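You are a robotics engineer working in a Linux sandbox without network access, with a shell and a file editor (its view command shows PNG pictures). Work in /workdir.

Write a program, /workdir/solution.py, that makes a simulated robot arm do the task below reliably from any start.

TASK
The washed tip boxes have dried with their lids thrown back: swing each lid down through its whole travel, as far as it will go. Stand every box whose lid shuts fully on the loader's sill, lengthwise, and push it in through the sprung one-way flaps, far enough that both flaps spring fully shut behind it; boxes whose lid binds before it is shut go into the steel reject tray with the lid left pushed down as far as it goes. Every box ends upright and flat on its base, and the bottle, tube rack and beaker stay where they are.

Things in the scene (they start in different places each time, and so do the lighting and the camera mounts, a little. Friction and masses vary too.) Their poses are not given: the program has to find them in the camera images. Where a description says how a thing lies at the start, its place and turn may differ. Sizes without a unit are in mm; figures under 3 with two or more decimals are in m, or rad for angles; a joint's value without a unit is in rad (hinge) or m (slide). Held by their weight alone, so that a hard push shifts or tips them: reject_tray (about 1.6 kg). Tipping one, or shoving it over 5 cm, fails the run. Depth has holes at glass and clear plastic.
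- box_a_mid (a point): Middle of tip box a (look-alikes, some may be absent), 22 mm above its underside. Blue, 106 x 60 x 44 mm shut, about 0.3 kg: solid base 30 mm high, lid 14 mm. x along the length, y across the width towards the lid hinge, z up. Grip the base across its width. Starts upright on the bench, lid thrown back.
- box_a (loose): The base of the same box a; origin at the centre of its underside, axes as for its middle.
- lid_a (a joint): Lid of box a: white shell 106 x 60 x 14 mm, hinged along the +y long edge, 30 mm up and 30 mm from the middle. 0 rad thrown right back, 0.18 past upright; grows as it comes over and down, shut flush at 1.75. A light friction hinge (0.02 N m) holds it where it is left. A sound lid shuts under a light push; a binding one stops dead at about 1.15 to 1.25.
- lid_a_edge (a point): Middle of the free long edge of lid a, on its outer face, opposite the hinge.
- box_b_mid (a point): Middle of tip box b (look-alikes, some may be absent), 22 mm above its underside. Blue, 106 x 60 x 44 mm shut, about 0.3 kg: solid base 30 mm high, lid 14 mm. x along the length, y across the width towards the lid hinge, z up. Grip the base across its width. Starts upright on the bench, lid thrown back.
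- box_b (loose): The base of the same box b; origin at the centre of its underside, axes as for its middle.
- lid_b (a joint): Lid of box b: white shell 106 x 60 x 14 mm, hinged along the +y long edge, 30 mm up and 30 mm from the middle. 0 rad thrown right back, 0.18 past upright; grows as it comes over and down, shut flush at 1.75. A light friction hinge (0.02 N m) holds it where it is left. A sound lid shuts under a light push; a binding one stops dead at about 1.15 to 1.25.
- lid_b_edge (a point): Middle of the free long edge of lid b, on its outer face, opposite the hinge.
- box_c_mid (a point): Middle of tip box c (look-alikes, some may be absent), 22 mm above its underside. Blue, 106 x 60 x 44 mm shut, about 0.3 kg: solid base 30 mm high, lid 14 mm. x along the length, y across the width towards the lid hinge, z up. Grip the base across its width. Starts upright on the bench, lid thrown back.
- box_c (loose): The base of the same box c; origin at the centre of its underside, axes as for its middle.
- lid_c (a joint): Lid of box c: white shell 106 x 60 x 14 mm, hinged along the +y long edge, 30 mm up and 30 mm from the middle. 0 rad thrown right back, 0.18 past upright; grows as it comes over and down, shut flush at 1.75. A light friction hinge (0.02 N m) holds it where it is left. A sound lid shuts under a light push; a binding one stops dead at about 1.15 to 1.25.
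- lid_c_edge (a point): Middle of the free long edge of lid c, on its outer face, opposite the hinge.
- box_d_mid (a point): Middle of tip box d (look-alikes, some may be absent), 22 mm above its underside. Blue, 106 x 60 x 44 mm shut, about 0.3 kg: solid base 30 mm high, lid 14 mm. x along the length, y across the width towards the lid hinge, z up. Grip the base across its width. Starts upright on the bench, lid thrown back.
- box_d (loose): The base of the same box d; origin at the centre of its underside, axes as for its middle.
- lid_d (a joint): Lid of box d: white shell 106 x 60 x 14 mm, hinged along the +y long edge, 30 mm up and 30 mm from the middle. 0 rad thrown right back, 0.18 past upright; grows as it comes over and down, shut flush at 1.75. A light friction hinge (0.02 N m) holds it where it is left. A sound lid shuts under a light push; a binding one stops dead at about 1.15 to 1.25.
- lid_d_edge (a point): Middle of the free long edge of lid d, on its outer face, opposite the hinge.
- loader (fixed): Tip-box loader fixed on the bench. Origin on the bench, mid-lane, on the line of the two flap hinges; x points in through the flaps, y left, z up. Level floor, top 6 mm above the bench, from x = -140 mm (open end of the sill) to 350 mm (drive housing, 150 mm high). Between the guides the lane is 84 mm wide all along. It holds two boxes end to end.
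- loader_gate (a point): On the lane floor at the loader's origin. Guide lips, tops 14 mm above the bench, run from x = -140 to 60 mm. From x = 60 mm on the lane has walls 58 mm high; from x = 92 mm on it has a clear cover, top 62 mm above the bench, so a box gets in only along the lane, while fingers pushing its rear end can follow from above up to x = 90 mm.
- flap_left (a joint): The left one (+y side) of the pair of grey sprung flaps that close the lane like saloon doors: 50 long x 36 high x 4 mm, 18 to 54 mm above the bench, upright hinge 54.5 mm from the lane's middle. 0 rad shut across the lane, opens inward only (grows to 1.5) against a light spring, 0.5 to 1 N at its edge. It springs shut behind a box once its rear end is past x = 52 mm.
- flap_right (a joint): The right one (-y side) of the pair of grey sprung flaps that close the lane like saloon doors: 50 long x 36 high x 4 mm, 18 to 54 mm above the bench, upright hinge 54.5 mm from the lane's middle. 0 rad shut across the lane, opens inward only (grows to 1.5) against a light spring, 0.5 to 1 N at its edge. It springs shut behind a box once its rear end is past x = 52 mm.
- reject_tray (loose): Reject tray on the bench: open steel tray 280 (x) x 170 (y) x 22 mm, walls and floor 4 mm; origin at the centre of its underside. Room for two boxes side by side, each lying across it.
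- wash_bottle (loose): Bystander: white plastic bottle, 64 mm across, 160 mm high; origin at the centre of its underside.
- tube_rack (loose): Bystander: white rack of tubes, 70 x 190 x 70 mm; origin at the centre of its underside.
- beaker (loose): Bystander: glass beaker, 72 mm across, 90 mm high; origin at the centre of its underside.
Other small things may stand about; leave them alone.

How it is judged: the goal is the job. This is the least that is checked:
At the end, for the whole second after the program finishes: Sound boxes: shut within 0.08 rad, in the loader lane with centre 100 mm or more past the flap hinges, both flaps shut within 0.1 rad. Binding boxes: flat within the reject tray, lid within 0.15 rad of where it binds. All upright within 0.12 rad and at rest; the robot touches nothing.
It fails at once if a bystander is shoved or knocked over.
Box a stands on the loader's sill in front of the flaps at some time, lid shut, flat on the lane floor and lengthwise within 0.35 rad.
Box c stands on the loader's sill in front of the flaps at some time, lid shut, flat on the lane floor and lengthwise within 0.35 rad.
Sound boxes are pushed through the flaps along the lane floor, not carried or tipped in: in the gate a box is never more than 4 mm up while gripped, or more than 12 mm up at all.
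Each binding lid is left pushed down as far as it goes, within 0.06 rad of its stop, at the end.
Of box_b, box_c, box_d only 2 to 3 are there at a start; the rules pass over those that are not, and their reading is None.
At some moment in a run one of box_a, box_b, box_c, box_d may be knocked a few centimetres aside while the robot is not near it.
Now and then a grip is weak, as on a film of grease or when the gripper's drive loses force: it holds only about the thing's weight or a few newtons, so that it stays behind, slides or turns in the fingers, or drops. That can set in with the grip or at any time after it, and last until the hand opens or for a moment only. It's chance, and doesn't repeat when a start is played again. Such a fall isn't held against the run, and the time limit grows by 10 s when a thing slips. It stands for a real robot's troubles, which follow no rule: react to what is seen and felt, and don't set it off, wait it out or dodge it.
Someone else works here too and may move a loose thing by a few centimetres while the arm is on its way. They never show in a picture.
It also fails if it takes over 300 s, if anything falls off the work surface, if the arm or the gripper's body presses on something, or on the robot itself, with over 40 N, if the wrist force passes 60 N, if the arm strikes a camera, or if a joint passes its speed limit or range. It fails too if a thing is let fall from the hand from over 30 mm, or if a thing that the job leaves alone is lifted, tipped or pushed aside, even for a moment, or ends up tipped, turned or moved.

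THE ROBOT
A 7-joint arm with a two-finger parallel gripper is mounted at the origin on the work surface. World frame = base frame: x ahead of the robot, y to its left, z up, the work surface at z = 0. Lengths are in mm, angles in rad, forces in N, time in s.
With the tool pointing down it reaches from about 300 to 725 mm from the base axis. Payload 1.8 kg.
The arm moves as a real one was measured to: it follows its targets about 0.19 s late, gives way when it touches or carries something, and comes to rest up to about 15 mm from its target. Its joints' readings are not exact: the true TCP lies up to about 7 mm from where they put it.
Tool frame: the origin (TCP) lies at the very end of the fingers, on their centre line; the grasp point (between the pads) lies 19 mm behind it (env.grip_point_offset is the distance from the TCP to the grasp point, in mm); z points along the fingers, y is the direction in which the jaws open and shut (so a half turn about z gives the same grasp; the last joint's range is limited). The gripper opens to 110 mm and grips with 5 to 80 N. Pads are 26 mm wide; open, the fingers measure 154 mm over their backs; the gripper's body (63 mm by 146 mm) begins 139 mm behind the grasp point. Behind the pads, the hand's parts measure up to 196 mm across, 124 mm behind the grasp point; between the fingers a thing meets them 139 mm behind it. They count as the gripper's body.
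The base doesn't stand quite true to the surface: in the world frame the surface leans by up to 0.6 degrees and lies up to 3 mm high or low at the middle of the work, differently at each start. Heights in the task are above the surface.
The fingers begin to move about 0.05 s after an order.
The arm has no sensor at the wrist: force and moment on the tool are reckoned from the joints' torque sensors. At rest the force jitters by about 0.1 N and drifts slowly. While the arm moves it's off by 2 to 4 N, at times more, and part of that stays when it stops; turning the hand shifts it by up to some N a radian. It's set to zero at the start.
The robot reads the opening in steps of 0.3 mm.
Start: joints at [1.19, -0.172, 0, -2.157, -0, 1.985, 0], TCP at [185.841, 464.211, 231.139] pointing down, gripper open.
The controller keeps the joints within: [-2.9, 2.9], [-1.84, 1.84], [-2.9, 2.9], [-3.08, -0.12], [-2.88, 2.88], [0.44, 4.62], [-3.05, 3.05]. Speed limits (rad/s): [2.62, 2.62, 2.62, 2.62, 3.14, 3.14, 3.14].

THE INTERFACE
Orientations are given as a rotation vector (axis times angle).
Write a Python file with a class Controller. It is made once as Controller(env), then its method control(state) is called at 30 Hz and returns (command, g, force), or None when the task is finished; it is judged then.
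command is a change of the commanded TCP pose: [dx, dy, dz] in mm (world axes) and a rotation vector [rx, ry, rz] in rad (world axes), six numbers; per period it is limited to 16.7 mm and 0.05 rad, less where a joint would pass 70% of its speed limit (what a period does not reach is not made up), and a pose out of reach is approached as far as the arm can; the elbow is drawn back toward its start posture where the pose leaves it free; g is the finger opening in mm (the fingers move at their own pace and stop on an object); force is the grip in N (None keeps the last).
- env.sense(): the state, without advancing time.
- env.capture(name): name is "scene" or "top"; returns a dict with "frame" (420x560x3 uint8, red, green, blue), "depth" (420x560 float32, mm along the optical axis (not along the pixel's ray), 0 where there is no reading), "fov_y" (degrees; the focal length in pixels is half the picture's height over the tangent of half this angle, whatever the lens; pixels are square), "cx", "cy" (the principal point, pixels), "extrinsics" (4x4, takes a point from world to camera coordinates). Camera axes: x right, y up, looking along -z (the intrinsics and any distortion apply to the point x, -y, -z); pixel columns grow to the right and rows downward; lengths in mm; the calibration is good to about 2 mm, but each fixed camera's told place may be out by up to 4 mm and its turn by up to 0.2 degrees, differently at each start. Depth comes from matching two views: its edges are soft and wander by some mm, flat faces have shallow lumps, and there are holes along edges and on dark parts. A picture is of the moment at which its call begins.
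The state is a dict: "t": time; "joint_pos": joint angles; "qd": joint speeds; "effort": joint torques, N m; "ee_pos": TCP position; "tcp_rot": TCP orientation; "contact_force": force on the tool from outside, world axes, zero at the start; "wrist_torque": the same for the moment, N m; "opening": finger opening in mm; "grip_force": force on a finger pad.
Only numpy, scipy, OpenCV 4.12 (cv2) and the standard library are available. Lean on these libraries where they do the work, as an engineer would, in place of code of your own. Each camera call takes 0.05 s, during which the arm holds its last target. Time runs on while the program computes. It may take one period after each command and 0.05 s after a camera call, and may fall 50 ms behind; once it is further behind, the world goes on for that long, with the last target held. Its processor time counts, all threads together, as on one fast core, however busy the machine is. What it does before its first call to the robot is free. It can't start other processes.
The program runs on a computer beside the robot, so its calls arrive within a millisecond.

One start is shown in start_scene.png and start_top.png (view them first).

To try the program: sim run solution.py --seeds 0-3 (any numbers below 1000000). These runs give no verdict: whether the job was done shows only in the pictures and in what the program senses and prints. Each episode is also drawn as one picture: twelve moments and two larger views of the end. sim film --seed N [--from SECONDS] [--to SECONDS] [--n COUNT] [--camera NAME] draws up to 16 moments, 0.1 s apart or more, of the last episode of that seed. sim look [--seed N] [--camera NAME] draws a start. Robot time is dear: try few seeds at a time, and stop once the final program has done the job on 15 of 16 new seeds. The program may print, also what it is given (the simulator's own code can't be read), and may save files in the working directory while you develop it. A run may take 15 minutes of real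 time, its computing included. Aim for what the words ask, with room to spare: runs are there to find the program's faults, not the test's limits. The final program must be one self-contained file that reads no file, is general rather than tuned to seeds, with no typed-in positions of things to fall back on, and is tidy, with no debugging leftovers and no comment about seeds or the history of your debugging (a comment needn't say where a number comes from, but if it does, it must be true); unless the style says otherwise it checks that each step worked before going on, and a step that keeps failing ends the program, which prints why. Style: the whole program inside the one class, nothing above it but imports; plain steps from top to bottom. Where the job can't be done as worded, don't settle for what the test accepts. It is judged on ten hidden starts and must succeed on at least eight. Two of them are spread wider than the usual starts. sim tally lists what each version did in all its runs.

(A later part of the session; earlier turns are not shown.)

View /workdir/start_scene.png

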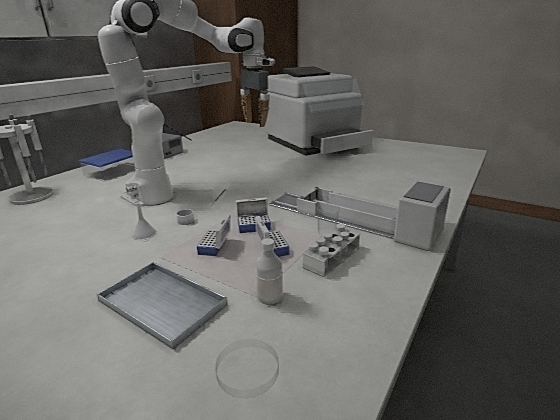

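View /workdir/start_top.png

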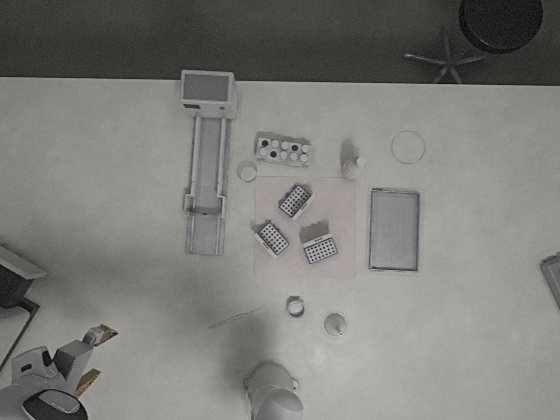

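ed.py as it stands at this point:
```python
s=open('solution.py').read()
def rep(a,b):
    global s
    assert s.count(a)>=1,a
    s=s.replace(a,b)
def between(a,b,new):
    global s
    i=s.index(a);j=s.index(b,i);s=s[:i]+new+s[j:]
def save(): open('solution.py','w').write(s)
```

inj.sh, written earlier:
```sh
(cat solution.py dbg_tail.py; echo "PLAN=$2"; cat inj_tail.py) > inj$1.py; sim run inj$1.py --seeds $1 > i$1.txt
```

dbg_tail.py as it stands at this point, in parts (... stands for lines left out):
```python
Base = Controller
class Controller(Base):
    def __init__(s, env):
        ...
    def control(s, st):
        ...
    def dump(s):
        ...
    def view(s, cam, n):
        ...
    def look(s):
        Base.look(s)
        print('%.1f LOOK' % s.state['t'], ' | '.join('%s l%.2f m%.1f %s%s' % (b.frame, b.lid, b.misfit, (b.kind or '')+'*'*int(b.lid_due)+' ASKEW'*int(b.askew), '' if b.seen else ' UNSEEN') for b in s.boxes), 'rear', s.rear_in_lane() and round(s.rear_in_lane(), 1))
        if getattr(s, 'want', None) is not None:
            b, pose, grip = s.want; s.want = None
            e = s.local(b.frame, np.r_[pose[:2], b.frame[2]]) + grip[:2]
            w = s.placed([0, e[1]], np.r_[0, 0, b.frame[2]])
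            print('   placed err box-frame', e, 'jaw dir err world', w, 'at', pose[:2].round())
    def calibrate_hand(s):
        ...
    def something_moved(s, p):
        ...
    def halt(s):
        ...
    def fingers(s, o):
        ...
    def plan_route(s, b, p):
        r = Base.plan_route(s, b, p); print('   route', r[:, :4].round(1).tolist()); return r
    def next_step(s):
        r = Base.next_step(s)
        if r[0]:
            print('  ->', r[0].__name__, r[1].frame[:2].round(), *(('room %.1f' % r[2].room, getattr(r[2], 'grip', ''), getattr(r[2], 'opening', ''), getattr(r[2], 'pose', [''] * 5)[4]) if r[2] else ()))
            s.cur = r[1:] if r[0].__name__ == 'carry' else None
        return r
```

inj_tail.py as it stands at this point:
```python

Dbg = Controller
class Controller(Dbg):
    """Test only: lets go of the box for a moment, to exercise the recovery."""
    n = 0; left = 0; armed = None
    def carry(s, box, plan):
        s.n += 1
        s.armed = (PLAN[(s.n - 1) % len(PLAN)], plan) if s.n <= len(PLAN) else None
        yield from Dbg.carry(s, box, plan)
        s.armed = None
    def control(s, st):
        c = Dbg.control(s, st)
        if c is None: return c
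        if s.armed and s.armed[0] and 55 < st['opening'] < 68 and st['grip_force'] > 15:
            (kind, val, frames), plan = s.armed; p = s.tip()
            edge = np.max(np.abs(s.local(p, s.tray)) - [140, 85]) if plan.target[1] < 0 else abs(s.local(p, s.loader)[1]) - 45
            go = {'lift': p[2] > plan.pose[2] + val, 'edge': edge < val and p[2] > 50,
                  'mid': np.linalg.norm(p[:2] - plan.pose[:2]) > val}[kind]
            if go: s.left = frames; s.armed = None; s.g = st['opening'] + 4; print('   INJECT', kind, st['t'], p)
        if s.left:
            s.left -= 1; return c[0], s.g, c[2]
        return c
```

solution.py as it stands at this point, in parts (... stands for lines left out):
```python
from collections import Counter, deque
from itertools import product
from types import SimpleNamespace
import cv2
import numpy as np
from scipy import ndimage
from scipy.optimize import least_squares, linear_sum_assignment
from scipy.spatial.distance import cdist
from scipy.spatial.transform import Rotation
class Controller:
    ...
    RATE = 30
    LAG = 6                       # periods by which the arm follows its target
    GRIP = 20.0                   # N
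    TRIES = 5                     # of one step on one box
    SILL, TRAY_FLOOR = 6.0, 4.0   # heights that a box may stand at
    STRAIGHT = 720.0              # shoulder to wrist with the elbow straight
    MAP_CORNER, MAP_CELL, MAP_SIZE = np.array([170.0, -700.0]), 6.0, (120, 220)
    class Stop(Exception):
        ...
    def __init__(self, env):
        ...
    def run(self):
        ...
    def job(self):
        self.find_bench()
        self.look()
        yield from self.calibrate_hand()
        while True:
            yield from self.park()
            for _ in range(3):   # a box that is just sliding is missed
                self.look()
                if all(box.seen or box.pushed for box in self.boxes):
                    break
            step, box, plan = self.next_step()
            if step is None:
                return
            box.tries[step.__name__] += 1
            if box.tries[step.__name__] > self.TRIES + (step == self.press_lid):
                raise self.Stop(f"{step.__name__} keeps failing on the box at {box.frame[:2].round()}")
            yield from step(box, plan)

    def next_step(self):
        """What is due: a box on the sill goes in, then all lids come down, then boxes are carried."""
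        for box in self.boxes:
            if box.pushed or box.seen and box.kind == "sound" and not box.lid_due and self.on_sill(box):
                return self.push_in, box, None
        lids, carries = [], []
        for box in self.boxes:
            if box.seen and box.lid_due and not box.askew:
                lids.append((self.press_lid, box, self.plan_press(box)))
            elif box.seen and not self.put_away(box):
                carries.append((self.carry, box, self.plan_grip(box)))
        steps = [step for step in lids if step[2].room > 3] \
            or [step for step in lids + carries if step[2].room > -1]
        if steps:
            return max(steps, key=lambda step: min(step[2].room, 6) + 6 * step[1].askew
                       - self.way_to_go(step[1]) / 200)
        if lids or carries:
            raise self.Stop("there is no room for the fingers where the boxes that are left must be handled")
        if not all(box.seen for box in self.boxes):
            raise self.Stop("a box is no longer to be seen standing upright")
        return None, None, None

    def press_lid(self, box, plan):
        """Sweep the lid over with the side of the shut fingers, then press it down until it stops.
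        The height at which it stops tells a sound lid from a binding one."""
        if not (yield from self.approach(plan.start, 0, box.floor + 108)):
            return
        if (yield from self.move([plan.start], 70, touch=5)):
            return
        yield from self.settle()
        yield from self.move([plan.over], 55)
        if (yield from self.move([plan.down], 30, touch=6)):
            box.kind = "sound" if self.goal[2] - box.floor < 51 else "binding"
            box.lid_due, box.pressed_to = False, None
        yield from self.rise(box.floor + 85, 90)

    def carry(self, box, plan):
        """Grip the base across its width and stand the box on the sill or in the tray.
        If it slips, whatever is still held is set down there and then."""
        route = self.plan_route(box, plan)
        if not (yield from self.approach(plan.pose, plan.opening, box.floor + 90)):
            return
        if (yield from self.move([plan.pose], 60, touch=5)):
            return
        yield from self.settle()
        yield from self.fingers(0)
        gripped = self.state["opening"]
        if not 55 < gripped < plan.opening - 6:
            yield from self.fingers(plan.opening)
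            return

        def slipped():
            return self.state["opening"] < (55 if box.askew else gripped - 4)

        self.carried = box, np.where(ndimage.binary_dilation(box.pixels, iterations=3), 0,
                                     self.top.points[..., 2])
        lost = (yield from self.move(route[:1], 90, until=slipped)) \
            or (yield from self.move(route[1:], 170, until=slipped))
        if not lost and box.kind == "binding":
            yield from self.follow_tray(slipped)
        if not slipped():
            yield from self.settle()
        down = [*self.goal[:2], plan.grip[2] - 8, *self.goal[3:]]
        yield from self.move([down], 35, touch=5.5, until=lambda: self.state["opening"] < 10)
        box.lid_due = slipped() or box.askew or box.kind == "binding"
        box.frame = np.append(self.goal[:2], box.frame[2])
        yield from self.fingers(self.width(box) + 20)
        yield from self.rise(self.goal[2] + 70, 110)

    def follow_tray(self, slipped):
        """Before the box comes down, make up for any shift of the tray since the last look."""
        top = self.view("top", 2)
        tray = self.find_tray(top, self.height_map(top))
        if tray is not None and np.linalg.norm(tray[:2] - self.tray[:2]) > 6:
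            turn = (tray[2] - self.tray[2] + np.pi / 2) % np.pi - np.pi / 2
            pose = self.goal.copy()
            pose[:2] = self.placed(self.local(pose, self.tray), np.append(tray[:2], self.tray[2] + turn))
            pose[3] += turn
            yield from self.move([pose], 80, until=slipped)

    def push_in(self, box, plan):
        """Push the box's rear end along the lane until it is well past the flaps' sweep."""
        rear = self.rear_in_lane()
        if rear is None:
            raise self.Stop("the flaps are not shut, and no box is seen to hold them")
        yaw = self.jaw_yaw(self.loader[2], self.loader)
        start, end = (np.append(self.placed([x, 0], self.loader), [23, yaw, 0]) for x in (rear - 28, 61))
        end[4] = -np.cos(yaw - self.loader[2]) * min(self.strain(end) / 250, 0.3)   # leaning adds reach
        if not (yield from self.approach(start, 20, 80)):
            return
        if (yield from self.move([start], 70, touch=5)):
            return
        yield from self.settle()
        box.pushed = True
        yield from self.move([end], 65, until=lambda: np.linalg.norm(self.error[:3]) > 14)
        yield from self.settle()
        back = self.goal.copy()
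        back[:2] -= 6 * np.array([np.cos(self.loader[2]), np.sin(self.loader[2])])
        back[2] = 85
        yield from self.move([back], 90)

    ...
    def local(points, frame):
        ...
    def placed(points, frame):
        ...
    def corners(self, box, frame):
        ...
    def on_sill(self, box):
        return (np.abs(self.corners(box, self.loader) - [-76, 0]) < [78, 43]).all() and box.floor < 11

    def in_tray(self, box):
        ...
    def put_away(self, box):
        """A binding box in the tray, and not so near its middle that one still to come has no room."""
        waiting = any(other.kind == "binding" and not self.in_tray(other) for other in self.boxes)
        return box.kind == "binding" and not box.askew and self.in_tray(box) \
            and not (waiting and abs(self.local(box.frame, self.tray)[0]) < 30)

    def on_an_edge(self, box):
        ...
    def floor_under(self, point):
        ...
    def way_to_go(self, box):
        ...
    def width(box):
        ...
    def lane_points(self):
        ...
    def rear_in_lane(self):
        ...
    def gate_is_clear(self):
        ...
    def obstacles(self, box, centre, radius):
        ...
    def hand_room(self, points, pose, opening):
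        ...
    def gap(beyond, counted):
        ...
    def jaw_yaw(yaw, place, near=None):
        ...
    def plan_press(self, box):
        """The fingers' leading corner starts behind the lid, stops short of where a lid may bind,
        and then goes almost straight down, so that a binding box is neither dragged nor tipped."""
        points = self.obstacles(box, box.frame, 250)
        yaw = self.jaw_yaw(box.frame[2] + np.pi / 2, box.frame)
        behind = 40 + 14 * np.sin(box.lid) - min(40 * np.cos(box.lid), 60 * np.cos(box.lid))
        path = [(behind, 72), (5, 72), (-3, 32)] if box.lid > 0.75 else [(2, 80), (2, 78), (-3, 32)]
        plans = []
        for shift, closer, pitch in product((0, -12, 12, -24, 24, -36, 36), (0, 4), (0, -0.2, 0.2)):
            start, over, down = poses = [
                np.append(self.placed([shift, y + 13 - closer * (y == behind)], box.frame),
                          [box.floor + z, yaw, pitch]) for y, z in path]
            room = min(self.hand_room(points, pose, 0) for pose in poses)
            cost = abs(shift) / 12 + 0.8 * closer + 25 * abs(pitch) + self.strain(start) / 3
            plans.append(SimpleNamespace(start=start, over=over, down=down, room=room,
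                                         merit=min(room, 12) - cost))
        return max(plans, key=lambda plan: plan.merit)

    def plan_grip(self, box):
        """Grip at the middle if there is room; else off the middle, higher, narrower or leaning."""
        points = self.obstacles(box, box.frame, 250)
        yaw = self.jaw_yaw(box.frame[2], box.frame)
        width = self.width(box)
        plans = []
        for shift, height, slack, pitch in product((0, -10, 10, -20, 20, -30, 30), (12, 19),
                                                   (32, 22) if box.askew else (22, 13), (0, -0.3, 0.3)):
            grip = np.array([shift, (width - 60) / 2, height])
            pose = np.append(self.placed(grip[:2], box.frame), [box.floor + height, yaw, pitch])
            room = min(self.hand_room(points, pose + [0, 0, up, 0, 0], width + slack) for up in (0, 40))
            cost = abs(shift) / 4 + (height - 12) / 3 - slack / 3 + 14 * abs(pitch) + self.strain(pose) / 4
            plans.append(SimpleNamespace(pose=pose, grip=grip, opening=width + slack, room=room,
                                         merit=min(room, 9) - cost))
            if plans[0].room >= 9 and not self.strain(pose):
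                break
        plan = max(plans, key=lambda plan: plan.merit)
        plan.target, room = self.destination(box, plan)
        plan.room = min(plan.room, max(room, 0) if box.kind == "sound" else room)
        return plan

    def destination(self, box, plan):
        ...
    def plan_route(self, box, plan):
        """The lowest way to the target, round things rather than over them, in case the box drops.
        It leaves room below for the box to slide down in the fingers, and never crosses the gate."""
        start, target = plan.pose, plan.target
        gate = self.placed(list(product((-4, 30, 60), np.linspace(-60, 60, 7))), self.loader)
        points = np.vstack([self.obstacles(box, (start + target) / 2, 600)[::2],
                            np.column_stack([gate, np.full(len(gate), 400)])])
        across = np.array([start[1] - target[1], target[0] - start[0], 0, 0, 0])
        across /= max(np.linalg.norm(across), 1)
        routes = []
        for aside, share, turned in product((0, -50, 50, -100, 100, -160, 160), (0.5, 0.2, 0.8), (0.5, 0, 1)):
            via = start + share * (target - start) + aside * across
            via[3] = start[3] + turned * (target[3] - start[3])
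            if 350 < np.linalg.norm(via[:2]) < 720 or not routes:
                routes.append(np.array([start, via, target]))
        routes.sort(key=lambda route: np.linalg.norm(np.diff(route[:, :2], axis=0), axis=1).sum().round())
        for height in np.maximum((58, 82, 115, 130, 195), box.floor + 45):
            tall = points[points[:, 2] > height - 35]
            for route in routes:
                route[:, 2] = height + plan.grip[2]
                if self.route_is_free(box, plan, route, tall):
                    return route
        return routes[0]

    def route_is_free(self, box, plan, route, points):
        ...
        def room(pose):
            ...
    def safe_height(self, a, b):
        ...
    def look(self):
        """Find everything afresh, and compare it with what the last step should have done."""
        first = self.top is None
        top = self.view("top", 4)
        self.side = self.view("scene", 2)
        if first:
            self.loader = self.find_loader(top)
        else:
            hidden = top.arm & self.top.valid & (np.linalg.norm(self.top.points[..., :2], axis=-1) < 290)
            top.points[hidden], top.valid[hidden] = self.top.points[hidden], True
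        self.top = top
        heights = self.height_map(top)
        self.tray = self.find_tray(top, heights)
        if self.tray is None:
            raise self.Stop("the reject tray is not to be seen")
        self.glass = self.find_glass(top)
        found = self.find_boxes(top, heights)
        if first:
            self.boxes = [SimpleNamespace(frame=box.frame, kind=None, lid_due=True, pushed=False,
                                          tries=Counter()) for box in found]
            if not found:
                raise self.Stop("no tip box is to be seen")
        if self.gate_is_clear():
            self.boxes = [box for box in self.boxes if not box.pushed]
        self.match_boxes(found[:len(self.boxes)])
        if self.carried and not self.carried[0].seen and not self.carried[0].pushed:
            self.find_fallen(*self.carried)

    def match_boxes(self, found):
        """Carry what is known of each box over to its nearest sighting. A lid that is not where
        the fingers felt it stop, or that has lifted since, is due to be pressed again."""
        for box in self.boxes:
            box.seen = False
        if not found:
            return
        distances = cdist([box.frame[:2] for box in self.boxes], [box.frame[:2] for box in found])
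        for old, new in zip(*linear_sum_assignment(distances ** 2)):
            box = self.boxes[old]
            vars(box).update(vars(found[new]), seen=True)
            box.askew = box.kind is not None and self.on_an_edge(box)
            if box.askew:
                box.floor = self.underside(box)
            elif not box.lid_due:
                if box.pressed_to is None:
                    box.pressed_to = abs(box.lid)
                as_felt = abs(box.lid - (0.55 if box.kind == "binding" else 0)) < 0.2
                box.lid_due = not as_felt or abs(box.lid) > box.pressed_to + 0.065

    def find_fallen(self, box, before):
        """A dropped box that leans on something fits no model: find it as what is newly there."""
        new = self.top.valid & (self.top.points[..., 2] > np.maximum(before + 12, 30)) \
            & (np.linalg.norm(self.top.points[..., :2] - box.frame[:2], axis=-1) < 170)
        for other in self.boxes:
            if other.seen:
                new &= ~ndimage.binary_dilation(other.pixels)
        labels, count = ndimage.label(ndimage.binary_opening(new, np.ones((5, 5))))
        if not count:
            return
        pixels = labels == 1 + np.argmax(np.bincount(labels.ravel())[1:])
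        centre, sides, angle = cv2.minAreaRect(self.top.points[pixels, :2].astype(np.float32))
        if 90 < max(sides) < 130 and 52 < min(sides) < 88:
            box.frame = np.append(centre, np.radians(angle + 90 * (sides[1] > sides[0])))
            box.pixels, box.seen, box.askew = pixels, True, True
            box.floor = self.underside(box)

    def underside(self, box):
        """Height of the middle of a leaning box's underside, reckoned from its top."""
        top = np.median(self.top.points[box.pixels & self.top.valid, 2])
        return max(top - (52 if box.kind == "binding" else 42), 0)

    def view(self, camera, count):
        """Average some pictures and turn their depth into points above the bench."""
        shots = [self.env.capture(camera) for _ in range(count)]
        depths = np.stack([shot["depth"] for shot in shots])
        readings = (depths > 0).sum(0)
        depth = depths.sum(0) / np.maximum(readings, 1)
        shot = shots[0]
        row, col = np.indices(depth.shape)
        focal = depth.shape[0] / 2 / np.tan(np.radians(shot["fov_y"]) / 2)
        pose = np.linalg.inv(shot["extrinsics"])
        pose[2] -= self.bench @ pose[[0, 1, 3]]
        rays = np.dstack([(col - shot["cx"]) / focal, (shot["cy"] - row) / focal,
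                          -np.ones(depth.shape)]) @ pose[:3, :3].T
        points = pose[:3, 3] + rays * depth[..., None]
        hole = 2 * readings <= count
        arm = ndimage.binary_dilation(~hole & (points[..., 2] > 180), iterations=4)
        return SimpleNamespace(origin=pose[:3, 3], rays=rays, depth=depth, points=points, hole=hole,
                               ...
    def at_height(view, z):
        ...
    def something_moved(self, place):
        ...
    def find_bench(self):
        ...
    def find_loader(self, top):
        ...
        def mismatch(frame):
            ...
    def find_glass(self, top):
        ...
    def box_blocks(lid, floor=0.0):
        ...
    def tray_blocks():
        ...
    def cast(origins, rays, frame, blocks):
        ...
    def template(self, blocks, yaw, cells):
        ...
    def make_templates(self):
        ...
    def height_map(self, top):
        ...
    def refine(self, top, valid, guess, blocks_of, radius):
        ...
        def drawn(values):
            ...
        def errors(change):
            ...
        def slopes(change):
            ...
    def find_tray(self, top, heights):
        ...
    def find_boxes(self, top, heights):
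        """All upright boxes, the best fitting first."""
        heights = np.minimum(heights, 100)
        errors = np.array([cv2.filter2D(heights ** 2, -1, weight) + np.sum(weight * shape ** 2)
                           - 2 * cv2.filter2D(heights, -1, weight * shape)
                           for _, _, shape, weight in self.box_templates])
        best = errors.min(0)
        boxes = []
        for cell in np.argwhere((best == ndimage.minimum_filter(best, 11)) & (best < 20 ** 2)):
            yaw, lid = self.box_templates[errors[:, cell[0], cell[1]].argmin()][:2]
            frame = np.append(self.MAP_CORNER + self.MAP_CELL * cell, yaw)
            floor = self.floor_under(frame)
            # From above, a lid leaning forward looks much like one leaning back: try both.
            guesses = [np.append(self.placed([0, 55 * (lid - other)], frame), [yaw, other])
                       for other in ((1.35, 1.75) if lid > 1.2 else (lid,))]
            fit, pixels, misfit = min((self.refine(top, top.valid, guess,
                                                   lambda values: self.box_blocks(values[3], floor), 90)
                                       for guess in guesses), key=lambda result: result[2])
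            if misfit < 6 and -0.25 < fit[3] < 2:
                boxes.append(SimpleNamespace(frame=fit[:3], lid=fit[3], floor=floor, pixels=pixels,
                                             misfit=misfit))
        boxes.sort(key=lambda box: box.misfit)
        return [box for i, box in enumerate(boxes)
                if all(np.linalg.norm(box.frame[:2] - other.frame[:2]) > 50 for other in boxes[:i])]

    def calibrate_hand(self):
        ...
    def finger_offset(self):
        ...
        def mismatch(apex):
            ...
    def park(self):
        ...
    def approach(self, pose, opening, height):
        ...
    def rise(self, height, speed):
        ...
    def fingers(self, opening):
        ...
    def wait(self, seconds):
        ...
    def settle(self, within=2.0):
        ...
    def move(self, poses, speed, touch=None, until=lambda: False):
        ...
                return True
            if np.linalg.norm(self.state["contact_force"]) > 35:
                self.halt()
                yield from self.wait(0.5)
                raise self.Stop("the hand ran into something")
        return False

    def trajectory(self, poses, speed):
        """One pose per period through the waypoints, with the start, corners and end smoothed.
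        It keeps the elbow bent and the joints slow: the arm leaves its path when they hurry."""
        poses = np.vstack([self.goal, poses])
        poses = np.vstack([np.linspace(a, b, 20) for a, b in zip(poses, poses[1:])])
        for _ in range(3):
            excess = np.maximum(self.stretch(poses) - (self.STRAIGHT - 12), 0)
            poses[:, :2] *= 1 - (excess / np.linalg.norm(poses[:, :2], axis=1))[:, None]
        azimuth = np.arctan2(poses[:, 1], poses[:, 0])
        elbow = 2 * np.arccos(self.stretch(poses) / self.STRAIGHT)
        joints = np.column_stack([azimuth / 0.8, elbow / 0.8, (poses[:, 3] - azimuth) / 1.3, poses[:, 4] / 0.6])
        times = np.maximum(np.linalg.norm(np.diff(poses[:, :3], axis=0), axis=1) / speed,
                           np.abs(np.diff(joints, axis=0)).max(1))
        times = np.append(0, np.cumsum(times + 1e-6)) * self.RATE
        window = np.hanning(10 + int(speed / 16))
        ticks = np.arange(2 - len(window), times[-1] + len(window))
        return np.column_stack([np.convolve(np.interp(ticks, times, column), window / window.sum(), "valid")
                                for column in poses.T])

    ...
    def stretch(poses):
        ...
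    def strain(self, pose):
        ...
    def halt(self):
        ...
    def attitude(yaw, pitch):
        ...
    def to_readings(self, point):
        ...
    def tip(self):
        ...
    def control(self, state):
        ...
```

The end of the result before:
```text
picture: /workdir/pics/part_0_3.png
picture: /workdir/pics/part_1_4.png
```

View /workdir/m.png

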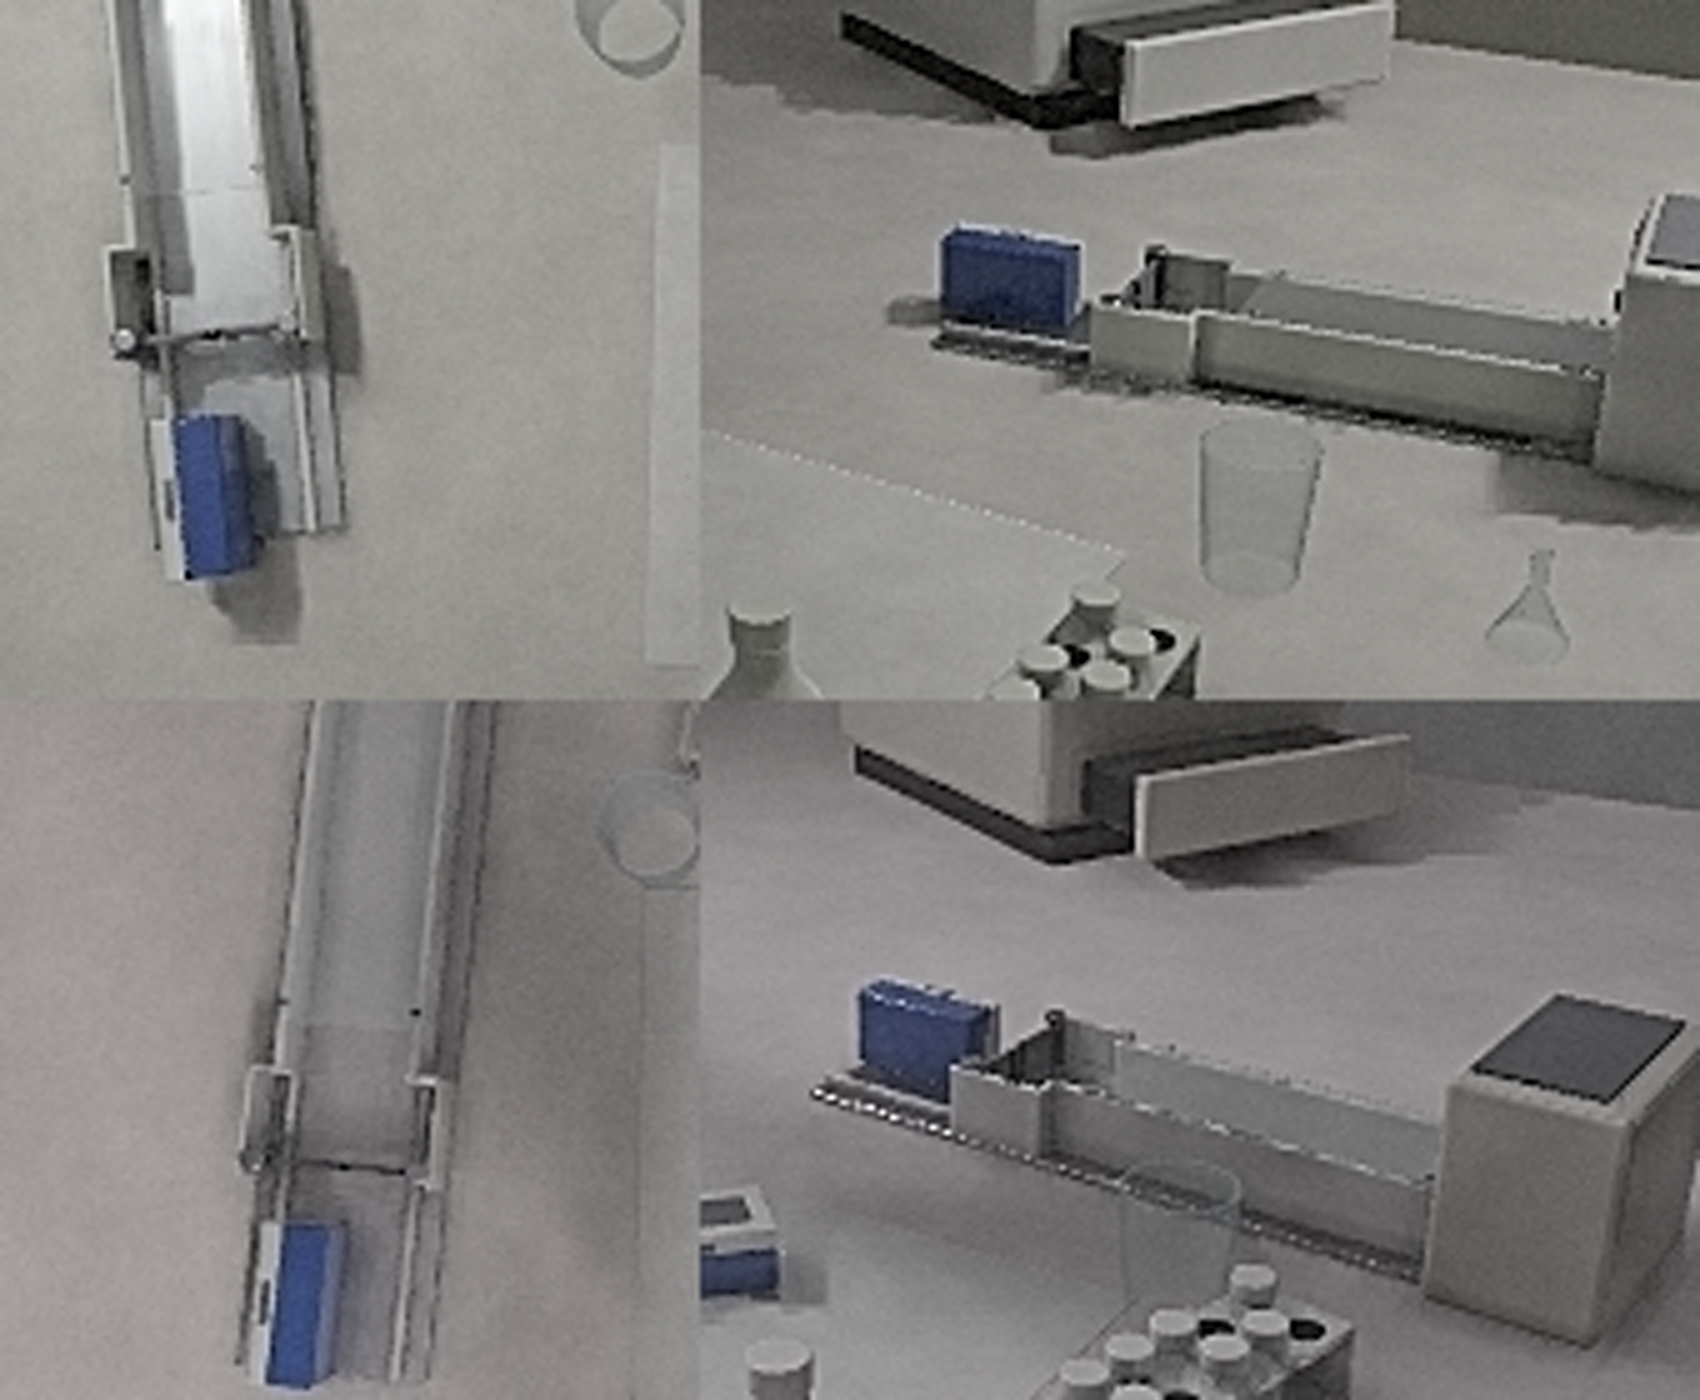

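```bash
cd /workdir; python3 - <<'E'
from ed import *
between("        lids, carries = [], []","    def press_lid(",'''        lids, others = [], []
        for box in self.boxes:
            if box.stance == "on its side":
                others.append((self.stand_up, box, self.plan_stand_up(box)))
            elif box.stance == "flat" and box.lid_due:
                lids.append((self.press_lid, box, self.plan_press(box)))
            elif box.stance and not self.put_away(box):
                others.append((self.carry, box, self.plan_carry(box)))
        steps = [step for step in lids if step[2].room > 3] \\
            or [step for step in lids + others if step[2].room > -1]
        if steps:
            return max(steps, key=lambda step: min(step[2].room, 6) - step[2].risk
                       + 9 * (step[1].stance != "flat") - self.way_to_go(step[1]) / 200)
        if lids or others:
            raise self.Stop("there is no room for the fingers to handle the boxes that are left")
        if not all(box.stance for box in self.boxes):
            raise self.Stop("a box is out of sight, on its end or upside down")
        return None, None, None

''')
rep('''box.pushed or box.seen and box.kind == "sound" and not box.lid_due and self.on_sill(box):''','''box.pushed or box.stance == "flat" and box.kind == "sound" and not box.lid_due \\
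                    and self.on_sill(box):''')
rep("all(box.seen or box.pushed","all(box.stance or box.pushed")
rep("        route = self.plan_route(box, plan)\n","")
rep('''        lost = (yield from self.move(route[:1], 90, until=slipped)) \\
            or (yield from self.move(route[1:], 170, until=slipped))''','''        lost = (yield from self.move(plan.route[:1], 70, until=slipped)) \\
            or (yield from self.move(plan.route[1:], 140, until=lambda: slipped() or self.held_back(20)))''')
rep("until=lambda: np.linalg.norm(self.error[:3]) > 14","until=lambda: self.held_back(14)")
rep('''    def trajectory(''','''    def held_back(self, distance):
        return np.linalg.norm(self.error[:3]) > distance

    def trajectory(''')
rep("(55 if box.askew else gripped - 4)",'(gripped - 4 if box.stance == "flat" else 55)')
rep('slipped() or box.askew or box.kind','slipped() or box.stance != "flat" or box.kind')
rep('''    def follow_tray(''','''    def stand_up(self, box, plan):
        """Roll a box that fell on its side back onto its base."""
        if not (yield from self.approach(plan.path[0], 0, box.floor + 95)):
            return
        if (yield from self.move(plan.path[:1], 60, touch=5)):
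            return
        yield from self.settle()
        yield from self.move(plan.path[1:], 35, until=lambda: self.held_back(14))
        box.lid_due = True
        yield from self.rise(box.floor + 95, 90)

    def follow_tray(''')
rep('''box.kind == "binding" and not box.askew and self.in_tray(box)''','''box.kind == "binding" and box.stance == "flat" and self.in_tray(box)''')
rep(" and box.floor < 11","")
rep("plans.append(SimpleNamespace(start=start, over=over, down=down, room=room,","plans.append(SimpleNamespace(start=start, over=over, down=down, room=room, risk=0,")
rep('''    def plan_grip(self, box):''','''    def plan_stand_up(self, box):
        """The fingers push on the lid, and rise with it on an arc about the base's lower edge."""
        points = self.obstacles(box, box.frame, 250)
        yaw = self.jaw_yaw(box.frame[2] + np.pi / 2, box.frame)
        lid_side = self.local(self.top.points[box.pixels], box.frame)[:, 1].min()
        contact = [-52 if box.kind == "binding" else -44, 46]
        arc = [(min(lid_side, contact[0]) - 9, contact[1])] \\
            + [self.placed(contact, [0, 0, -roll]) for roll in np.linspace(0, 0.85, 5)]
        plans = []
        for shift in (0, -15, 15, -30, 30):
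            path = [np.append(self.placed([shift, y - 13], box.frame), [box.floor + z, yaw, 0]) for y, z in arc]
            plans.append(SimpleNamespace(path=path, room=self.hand_room(points, path[0], 0), risk=0))
        return max(plans, key=lambda plan: min(plan.room, 8))

    def plan_carry(self, box):''')
rep("(32, 22) if box.askew else (22, 13)",'(22, 13) if box.stance == "flat" else (32, 22)')
rep('''if box.kind == "sound" else room)
''','''if box.kind == "sound" else room)
        plan.route = self.plan_route(box, plan)
        plan.risk = max(plan.route[0, 2] - 65, 0) / 15
''')
rep('''It leaves room below for the box to slide down in the fingers, and never crosses the gate."""''','''It leaves room below for the box to slide or turn in the fingers, and never crosses the gate."""''')
rep('''        for height in np.maximum((58, 82, 115, 130, 195), box.floor + 45):
            tall = points[points[:, 2] > height - 35]
''','''        below = 22 + 0.6 * abs(plan.grip[0])
        lowest = max(12 if box.kind == "sound" else 24, box.floor + 5)   # clears the lips, or the rim
        for level in np.maximum((0, 48, 80, 96, 165), lowest):
            tall = points[points[:, 2] > max(level, 17)]
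''')
rep("route[:, 2] = height + plan.grip[2]","route[:, 2] = level + below + plan.grip[2]")
rep("not self.carried[0].seen and","not self.carried[0].stance and")
between("    def match_boxes(","    def underside(",'''    def match_boxes(self, found):
        """Carry what is known of each box over to its nearest sighting. A lid that is not where
        the fingers felt it stop, or that has lifted since, is due to be pressed again."""
        for box in self.boxes:
            box.stance = None
        if not found:
            return
        distances = cdist([box.frame[:2] for box in self.boxes], [box.frame[:2] for box in found])
        for old, new in zip(*linear_sum_assignment(distances ** 2)):
            box = self.boxes[old]
            vars(box).update(vars(found[new]), stance="flat")
            as_felt = abs(box.lid - (0.55 if box.kind == "binding" else 0)) < 0.2
            if box.kind and self.on_an_edge(box):
                box.stance, box.floor = "leaning", self.underside(box)
            elif box.kind == "binding" and not self.in_tray(box):
                box.lid_due = not as_felt   # it gets its last press in the tray
            elif not box.lid_due:
                if box.pressed_to is None:
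                    box.pressed_to = abs(box.lid)
                box.lid_due = not as_felt or abs(box.lid) > box.pressed_to + 0.065

    def find_fallen(self, box, before):
        """A dropped box that is not flat fits no model: find it as what is newly there."""
        points = self.top.points
        new = self.top.valid & (points[..., 2] > np.maximum(before + 12, 30)) \\
            & (np.linalg.norm(points[..., :2] - box.frame[:2], axis=-1) < 190)
        for other in self.boxes:
            if other.stance:
                new &= ~ndimage.binary_dilation(other.pixels)
        labels, count = ndimage.label(ndimage.binary_opening(new, np.ones((5, 5))))
        if not count:
            return
        box.pixels = labels == 1 + np.argmax(np.bincount(labels.ravel())[1:])
        centre, sides, angle = cv2.minAreaRect(points[box.pixels, :2].astype(np.float32))
        if not (90 < max(sides) < 130 and 35 < min(sides) < 90):
            return
        box.frame = np.append(centre, np.radians(angle + 90 * (sides[1] > sides[0])))
        height = np.percentile(points[box.pixels, 2], 70)
        upper = box.pixels & (points[..., 2] > height - 10)
        blue = self.blue(self.top)[upper]
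        if blue.mean() < 0.25:
            box.stance, box.floor = "leaning", self.underside(box)
        elif height > 54 and blue.mean() < 0.92:
            across = self.local(points[upper], box.frame)[:, 1]
            base_side = np.sign(across[blue].mean() - across.mean())
            edge = self.placed([0, base_side * np.percentile(base_side * across, 98)], box.frame)
            box.frame = np.append(edge, box.frame[2] + np.pi * (base_side < 0))   # y points out of the base
            box.stance, box.floor = "on its side", max(height - 60, 0)

    @staticmethod
    def blue(view):
        return view.colour[..., 2] > 1.3 * view.colour[..., 0] + 5

''')
rep("            if misfit < 6 and -0.25 < fit[3] < 2:","""            lid_is_blue = self.blue(top)[pixels & (top.points[..., 2] > floor + 38)]
            if misfit < 6 and -0.25 < fit[3] < 2 and lid_is_blue.sum() < 0.3 * lid_is_blue.size:""")
save()
t=open('dbg_tail.py').read()
t=t.replace("+' ASKEW'*int(b.askew), '' if b.seen else ' UNSEEN'",", '' if b.stance=='flat' else ' %s %.0f'%(b.stance,b.floor)")
t=t.replace("r = Base.plan_route(s, b, p); print('   route', r[:, :4].round(1).tolist()); return r","return Base.plan_route(s, b, p)")
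t=t.replace("            s.cur = r[1:]","            if r[0].__name__ == 'carry': print('   route', r[2].route[:, :4].round(1).tolist())\n            s.cur = r[1:]")
open('dbg_tail.py','w').write(t)
t=open('inj_tail.py').read()
t=t.replace("p[2] > 50","p[2] > 40")
t=t.replace("        s.armed = (PLAN","        if s.n <= len(PLAN) and PLAN[s.n-1] and PLAN[s.n-1][0]=='edge': plan.route[:,2]+=HIGH\n        s.armed = (PLAN")
open('inj_tail.py','w').write(t)
E
grep -n "askew\|\.seen" solution.py; sed -i 's/echo "PLAN=$2"/echo "PLAN=$2;HIGH=$3"/' inj.sh
sh inj.sh 4 "[('edge',10,12)]" 24 & sh inj.sh 7 "[('edge',10,12),None,('edge',10,12)]" 0 & sh inj.sh 3 "[('edge',25,12),None,('edge',35,12)]" 20 & wait; cat i4.txt i7.txt i3.txt | cut -c1-200 | grep -v "placed err"
```

```text
seed 4: ran (202.57 s, 13.07 s of it while the program computed)
  peaks (forces smoothed over 0.04 s; joint_speed as a share of its limit): {'wrist_N': 10.54, 'joint_speed': 0.52}
  printed:
    0.0 LOOK [ 434.49 -223.94    2.65] l1.45 m1.9 * | [467.73 -61.76   0.81] l1.55 m2.0 * | [616.14  58.24   4.99] l1.60 m2.5 * rear None
    loader [519.72 259.04  -0.07] tray [ 435.29 -496.38   -0.1 ] offsets [-0.4  -4.65  0.14  0.21  0.5  -0.74 -1.01 -5.03]
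    11.9 LOOK [ 434.33 -224.      2.65] l1.44 m1.9 * | [468.02 -61.89   0.81] l1.56 m2.1 * | [616.09  58.21   4.99] l1.59 m2.3 * rear None
      -> press_lid [ 434. -224.] room 50.0   
       halt 21.2 [ 423.6  -235.11   66.79] F [-2.38  0.81  8.84] open 0.6
    25.1 LOOK [ 435.84 -222.81    2.65] l0.60 m2.1 binding | [468.2  -62.     0.82] l1.56 m2.2 * | [616.45  58.21   4.98] l1.59 m2.3 * rear None
      -> press_lid [468. -62.] room 50.0   
       halt 34.4 [460.17 -54.05  44.89] F [-0.03  7.    9.51] open 0.6
    38.3 LOOK [ 435.96 -222.54    2.65] l0.60 m2.3 binding | [467.96 -60.84   0.8 ] l0.01 m2.0 sound | [616.36  57.99   4.99] l1.60 m2.4 * rear None
      -> press_lid [616.  58.] room 23.0   
       halt 48.5 [627.75  60.71  44.51] F [-1.49  3.94  8.26] open 0.6
    53.0 LOOK [ 435.95 -222.3     2.65] l0.61 m2.2 binding | [467.77 -60.96   0.8 ] l0.03 m2.0 sound | [616.57  58.45   1.85] l0.01 m1.8 sound rear None
      -> carry [617.  58.] room 13.3 [ 0.  0. 12.] 82.0 0.0
       route [[616.6, 58.4, 46.0, -1.3], [357.9, 121.7, 46.0, -0.7], [447.9, 264.3, 46.0, -0.1]]
       grip 58.9 [-1.77 -0.26  0.46]
       INJECT edge 66.1833 [414.07 213.35  70.53]
       halt 66.7 [449.3  265.89  73.9 ] F [1.14 4.08 1.04] open 53.9
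       halt 66.8 [452.15 270.06  71.26] F [0.65 4.01 0.62] open 8.6
    70.8 LOOK [ 436.15 -222.73    2.65] l0.60 m2.3 binding | [467.94 -60.52   0.79] l0.00 m2.0 sound | [435.58 260.04   3.03] l0.01 m1.8 sound* on its side 6 rear -134.0
      -> stand_up [436. 260.] room 50.0   
    83.7 LOOK [ 435.79 -222.41    2.65] l0.61 m2.3 binding | [467.86 -60.86   0.82] l0.01 m1.9 sound | [429.   237.93  -0.09] l0.22 m2.8 sound* leaning 11 rear -141.2
      -> carry [429. 238.] room 15.8 [ 0.  0. 12.] 92.0 0.0
       route [[429.0, 237.9, 49.9, -0.1], [438.5, 251.1, 49.9, -0.1], [447.9, 264.3, 49.9, -0.1]]
       grip 62.5 [-2.23 -0.93  0.13]
       halt 95.4 [448.96 265.22  21.32] F [-0.98  2.11  6.05] open 62.3
    100.3 LOOK [ 436.1  -222.73    2.65] l0.61 m2.0 binding | [467.4  -60.5    0.82] l0.00 m1.9 sound | [447.29 262.25  -0.07] l0.02 m2.9 sound* rear -122.1
      -> press_lid [447. 262.] room 50.0   
       halt 109.0 [447.99 273.57  47.9 ] F [-1.24 -1.26  8.24] open 0.6
    113.3 LOOK [ 435.98 -222.35    2.65] l0.61 m2.0 binding | [467.74 -60.37   0.8 ] l-0.01 m1.9 sound | [447.54 262.28  -0.06] l0.03 m3.0 sound rear -121.2
      -> push_in [448. 262.]
    130.6 LOOK [ 435.34 -222.31    2.65] l0.60 m2.3 binding | [468.17 -60.94   0.8 ] l0.03 m1.9 sound rear 73.5
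      -> carry [ 435. -222.] room 15.9 [ 0.  3. 12.] 88.0 0.0
       route [[433.9, -225.0, 58.0, -0.5], [398.3, -357.0, 58.0, -1.1], [362.6, -489.1, 58.0, -1.7]]
       grip 64.5 [-1.93 -0.01  0.49]
       halt 144.9 [ 362.68 -489.14   15.72] F [5.66 6.81 3.34] open 64.5
    150.6 LOOK [ 366.14 -485.46    1.48] l0.59 m2.1 binding* | [467.61 -61.32   0.8 ] l0.02 m1.7 sound rear 73.1
      -> press_lid [ 366. -485.] room 50.0   
       halt 159.4 [ 351.09 -480.62   68.92] F [-1.81  7.65  9.96] open 0.6
    164.1 LOOK [ 366.4  -486.56    1.48] l0.58 m2.2 binding | [467.83 -60.23   0.79] l-0.00 m1.7 sound rear 73.7
      -> carry [468. -60.] room 15.5 [ 0.  0. 12.] 82.0 0.0
       route [[467.8, -60.2, 46.0, 0.8], [402.0, 196.3, 46.0, 0.4], [447.9, 264.3, 46.0, -0.1]]
       grip 58.9 [-1.54  0.6   0.72]
       halt 178.3 [447.85 262.84  18.23] F [-1.2   3.75  4.53] open 58.9
    183.2 LOOK [ 366.67 -486.29    1.49] l0.58 m2.2 binding | [442.55 261.89  -0.08] l0.03 m2.7 sound rear -127.3
      -> push_in [443. 262.]
    200.4 LOOK [ 366.35 -486.25    1.49] l0.59 m2.2 binding rear 73.6
    Done: the sound boxes are in the loader, the binding ones in the tray.
seed 4 drawn, picture: /workdir/pics/film_44_4.png
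1 run
seed 7: ran (216.62 s, 14.46 s of it while the program computed)
  peaks (forces smoothed over 0.04 s; joint_speed as a share of its limit): {'wrist_N': 15.43, 'joint_speed': 0.54}; upsets: ['box_c knocked at 38.5 s']
  printed:
    0.0 LOOK [700.67  15.6    1.9 ] l1.55 m2.3 * | [ 528.49 -136.6     1.41] l1.40 m2.3 * | [433.96  60.49   3.11] l1.53 m2.7 * rear None
    loader [580.52 205.82  -0.01] tray [ 470.46 -469.38    0.1 ] offsets [-0.4  -1.9  -2.99 -3.97  0.5  -1.23 -1.72 -7.97]
    12.0 LOOK [700.79  15.4    1.9 ] l1.55 m2.3 * | [ 528.49 -136.26    1.4 ] l1.40 m2.3 * | [433.84  60.99   3.11] l1.54 m2.5 * rear None
      -> press_lid [ 528. -136.] room 50.0   
       halt 21.2 [ 517.42 -134.39   43.37] F [-4.   -3.24  8.94] open 0.6
    25.4 LOOK [700.73  15.12   1.89] l1.55 m2.3 * | [ 528.28 -136.9     1.41] l-0.02 m1.8 sound | [433.71  60.96   3.12] l1.53 m2.5 * rear None
      -> press_lid [434.  61.] room 50.0   
       halt 35.4 [435.31  49.79  41.86] F [-3.81 -1.91  9.35] open 0.6
    39.2 LOOK [700.69  15.24   1.9 ] l1.54 m2.3 * | [ 528.28 -137.39    1.41] l-0.01 m1.9 sound | [403.67  44.09  -0.03] l0.02 m2.5 sound rear None
      -> press_lid [701.  15.] room 50.0   
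       halt 48.4 [684.2   10.3   58.92] F [-2.43 -2.39  7.58] open 0.6
    53.0 LOOK [701.8   15.09   1.9 ] l0.59 m2.2 binding | [ 528.41 -136.9     1.41] l-0.02 m1.7 sound | [403.63  44.22  -0.04] l0.02 m2.2 sound rear None
      -> carry [404.  44.] room 14.5 [ 0.  0. 12.] 82.0 0.0
       route [[403.6, 44.2, 46.0, -0.0], [456.1, 125.2, 46.0, -0.0], [508.5, 206.3, 46.0, -0.0]]
       grip 58.9 [-1.7  -0.26  0.69]
       INJECT edge 63.025 [472.64 151.95  45.09]
       halt 63.5 [507.91 204.24  48.67] F [-0.82 -4.67  0.82] open 53.9
       halt 63.7 [510.55 202.5   50.52] F [-4.45 -8.26 10.03] open 13.6
    68.6 LOOK [701.95  15.09   1.9 ] l0.59 m2.1 binding | [ 528.38 -137.17    1.41] l-0.02 m1.8 sound | [497.1  219.35  -0.02] l0.02 m2.6 sound* leaning 7 rear -134.5
      -> carry [497. 219.] room 14.7 [ 0.  0. 19.] 92.0 0.0
       route [[497.1, 219.4, 53.3, -0.0], [502.8, 212.8, 53.3, -0.0], [508.5, 206.3, 53.3, -0.0]]
       grip 58.7 [-0.08 -0.12  2.82]
       halt 79.5 [511.64 207.23  23.35] F [-3.09 -4.7   6.51] open 58.7
    84.4 LOOK [701.88  14.9    1.9 ] l0.60 m2.5 binding | [ 528.26 -137.07    1.41] l-0.02 m1.8 sound | [510.65 207.48   3.14] l0.03 m3.0 sound* rear -120.8
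      -> press_lid [511. 207.] room 50.0   
       halt 93.3 [510.75 196.94  47.19] F [-2.51 -0.16  8.7 ] open 0.6
    97.6 LOOK [701.5   14.94   1.91] l0.59 m2.3 binding | [ 528.53 -137.33    1.41] l-0.01 m1.8 sound | [510.36 207.93   3.15] l0.02 m2.8 sound rear -120.9
      -> push_in [510. 208.]
    114.9 LOOK [702.04  15.25   1.9 ] l0.60 m2.2 binding | [ 528.19 -137.04    1.41] l-0.03 m1.8 sound rear 73.6
      -> carry [ 528. -137.] room 15.8 [ 0.  0. 12.] 82.0 0.0
       route [[528.2, -137.0, 46.0, -1.7], [462.5, 134.7, 46.0, -0.9], [508.5, 206.3, 46.0, -0.0]]
       grip 58.9 [-1.69  0.25  0.63]
       INJECT edge 126.55 [467.26 152.98  50.48]
       halt 127.0 [510.86 204.86  48.51] F [-0.69 -5.29 -0.31] open 53.9
       halt 127.2 [513.17 204.57  47.67] F [ -6.23 -15.24  14.41] open 21.7
    132.1 LOOK [701.71  15.03   1.9 ] l0.59 m2.2 binding | [498.07 218.89  -0.04] l0.03 m2.7 sound* leaning 7 rear -131.7
      -> carry [498. 219.] room 14.6 [ 0.  0. 19.] 92.0 0.0
       route [[498.1, 218.9, 53.3, -0.0], [503.3, 212.6, 53.3, -0.0], [508.5, 206.3, 53.3, -0.0]]
       grip 58.7 [-0.14 -0.14  2.79]
       halt 142.3 [511.7  207.24  23.42] F [-2.7  -4.17  6.06] open 58.7
    147.2 LOOK [701.46  14.84   1.91] l0.59 m2.4 binding | [510.54 207.37   3.14] l0.03 m3.1 sound* rear -120.8
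      -> press_lid [511. 207.] room 50.0   
       halt 155.9 [510.62 196.77  47.15] F [-3.78  0.23  7.38] open 0.6
    160.1 LOOK [701.73  15.45   1.9 ] l0.60 m2.4 binding | [510.88 207.84   0.01] l0.03 m3.2 sound rear -120.8
      -> push_in [511. 208.]
    177.5 LOOK [702.13  15.39   1.91] l0.60 m2.4 binding rear 74.0
      -> carry [702.  15.] room 15.4 [ 0.  3. 12.] 88.0 0.3
       route [[699.3, 14.4, 58.0, -1.2], [548.6, -231.2, 58.0, -1.4], [398.0, -476.8, 58.0, -1.5]]
       grip 65.1 [-0.64  0.11  1.03]
       halt 194.8 [ 397.26 -475.96   16.18] F [-4.56 -3.68  2.54] open 65.1
    200.7 LOOK [ 403.63 -474.25    1.65] l0.61 m2.4 binding* rear 74.1
      -> press_lid [ 404. -474.] room 50.0   
       halt 209.7 [ 388.35 -471.86   68.32] F [-1.79 -2.03 10.34] open 0.6
    214.4 LOOK [ 404.48 -475.17    1.65] l0.61 m2.4 binding rear 73.8
    Done: the sound boxes are in the loader, the binding ones in the tray.
seed 7 drawn, picture: /workdir/pics/film_42_7.png
1 run
seed 3: ran (198.5 s, 12.1 s of it while the program computed)
  peaks (forces smoothed over 0.04 s; joint_speed as a share of its limit): {'wrist_N': 9.81, 'joint_speed': 0.55}; upsets: ['box_a was moved 25 mm at 6.7 s', 'box_d knocked at 37.8 s']
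  printed:
    0.0 LOOK [ 477.35 -240.91    0.72] l1.43 m2.3 * | [504.27  -0.61   2.94] l1.70 m2.5 * | [648.92 -47.38   5.38] l1.57 m2.5 * rear None
    loader [579.88 352.89   0.13] tray [ 492.4  -486.42   -0.1 ] offsets [-0.4  -0.38 -3.32 -2.57  0.5   1.45 -2.18 -4.91]
    11.5 LOOK [ 463.98 -220.      0.72] l1.43 m2.5 * | [503.94  -0.83   2.94] l1.70 m2.5 * | [648.76 -47.99   5.38] l1.59 m2.3 * rear None
      -> press_lid [ 464. -220.] room 50.0   
       halt 20.9 [ 456.84 -211.74   43.9 ] F [-3.24 -2.3   6.77] open 0.6
    25.0 LOOK [ 464.51 -220.63    0.72] l0.00 m1.5 sound | [504.23  -0.43   2.94] l1.71 m2.2 * | [648.99 -47.96   5.38] l1.58 m2.4 * rear None
      -> press_lid [649. -48.] room 50.0   
       halt 34.6 [660.02 -38.49  57.6 ] F [-0.08  1.39  7.24] open 0.6
    39.1 LOOK [ 464.75 -220.5     0.72] l0.02 m1.8 sound | [504.07  -0.26   2.95] l1.71 m2.4 * | [628.07  -7.93   5.37] l0.60 m2.2 binding rear None
      -> press_lid [504.  -0.] room 50.0   
       halt 48.0 [498.09 -14.05  58.22] F [-3.12 -1.21  7.73] open 0.6
    51.8 LOOK [ 464.73 -220.86    0.73] l0.01 m1.7 sound | [507.19   1.41   2.95] l0.52 m2.4 binding | [628.4   -7.54   5.38] l0.60 m2.6 binding rear None
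      -> carry [507.   1.] room 18.2 [ 0.  3. 12.] 88.0 0.0
       route [[506.6, -1.5, 58.0, -0.2], [305.7, -211.7, 58.0, -0.9], [419.7, -479.1, 58.0, -1.7]]
       grip 63.7 [-1.61  0.62  0.48]
       INJECT edge 65.2917 [ 370.06 -364.29   77.2 ]
       halt 65.8 [ 397.52 -428.69   82.96] F [-1.24 -1.71 -0.92] open 58.7
       halt 66.0 [ 403.79 -445.66   79.5 ] F [-0.55 -3.42 -1.3 ] open 5.6
    70.5 LOOK [ 464.1  -220.75    0.73] l0.01 m1.7 sound | [ 379.41 -346.63    1.96] l0.52 m2.4 binding* leaning 16 | [628.48  -7.42   5.37] l0.59 m2.3 binding rear None
      -> carry [ 379. -347.] room 18.6 [ 0.  3. 12.] 98.0 0.0
       route [[376.6, -347.8, 58.0, -1.2], [398.3, -413.8, 58.0, -1.4], [420.0, -479.8, 58.0, -1.7]]
       grip 61.7 [-2.43  0.16  0.28]
       halt 84.2 [ 419.39 -480.86   22.96] F [-5.13 -0.07  8.86] open 61.2
    89.9 LOOK [ 464.64 -220.42    0.73] l0.01 m1.7 sound | [ 420.18 -476.33    1.43] l0.53 m2.8 binding* | [628.57  -7.65   5.37] l0.59 m2.4 binding rear None
      -> press_lid [ 420. -476.] room 50.0   
       halt 99.2 [ 406.05 -471.97   62.45] F [-1.48 -0.72  6.89] open 0.6
    104.0 LOOK [ 464.81 -220.76    0.72] l0.01 m1.7 sound | [ 421.39 -477.48    1.41] l0.52 m2.4 binding | [628.58  -7.74   5.37] l0.60 m2.7 binding rear None
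      -> carry [629.  -8.] room 15.8 [ 0.  3. 12.] 88.0 0.0
       route [[631.0, -5.9, 58.0, -0.9], [598.1, -249.9, 58.0, -1.3], [565.3, -493.8, 58.0, -1.7]]
       grip 64.5 [-1.49 -0.09  0.54]
       INJECT edge 116.9917 [ 579.98 -376.98   78.42]
       halt 117.5 [ 571.44 -446.9    83.45] F [-1.16 -1.69 -0.59] open 59.5
       halt 117.7 [ 568.36 -465.68   80.34] F [-2.02 -2.99 -0.59] open 5.8
    122.8 LOOK [ 464.49 -220.89    0.73] l-0.01 m1.8 sound | [ 420.83 -477.46    1.42] l0.52 m2.4 binding | [ 582.44 -363.38    1.46] l0.60 m2.7 binding* leaning 17 rear None
      -> carry [ 582. -363.] room 23.2 [ 0.  3. 12.] 98.0 0.0
       route [[579.5, -363.0, 58.0, -1.7], [569.2, -428.1, 58.0, -1.7], [559.0, -493.2, 58.0, -1.7]]
       grip 64.5 [-1.35  0.68  0.41]
       halt 137.2 [ 557.62 -493.83   22.3 ] F [-2.8  -2.5   9.32] open 63.9
    143.3 LOOK [ 464.65 -220.54    0.72] l0.01 m1.8 sound | [ 421.07 -477.39    1.42] l0.52 m2.3 binding | [ 555.54 -493.61    4.66] l0.59 m2.7 binding* rear None
      -> press_lid [ 556. -494.] room 50.0   
       halt 152.3 [ 573.13 -496.56   65.31] F [ 0.2  -0.03  6.7 ] open 0.6
    157.7 LOOK [ 464.68 -220.67    0.72] l0.01 m1.7 sound | [ 421.32 -477.41    1.42] l0.52 m2.3 binding | [ 555.42 -493.37    4.66] l0.59 m2.8 binding rear None
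      -> carry [ 465. -221.] room 14.4 [ 0.  0. 12.] 82.0 0.0
       route [[464.7, -220.7, 46.0, 0.7], [449.9, 234.4, 46.0, 0.1], [508.5, 343.3, 46.0, 0.1]]
       grip 58.9 [-2.1  -0.1   0.57]
       halt 173.7 [507.06 342.18  17.02] F [ 0.45 -1.72  0.56] open 58.9
    179.0 LOOK [500.65 341.68   0.1 ] l0.03 m3.1 sound | [ 420.79 -477.1     1.42] l0.52 m2.5 binding | [ 555.64 -493.45    4.66] l0.60 m2.8 binding rear -129.1
      -> push_in [501. 342.]
    196.2 LOOK [ 421.49 -477.37    1.42] l0.53 m2.4 binding | [ 555.57 -493.34    4.65] l0.59 m2.7 binding rear 73.9
    Done: the sound boxes are in the loader, the binding ones in the tray.
seed 3 drawn, picture: /workdir/pics/film_43_3.png
1 run
```

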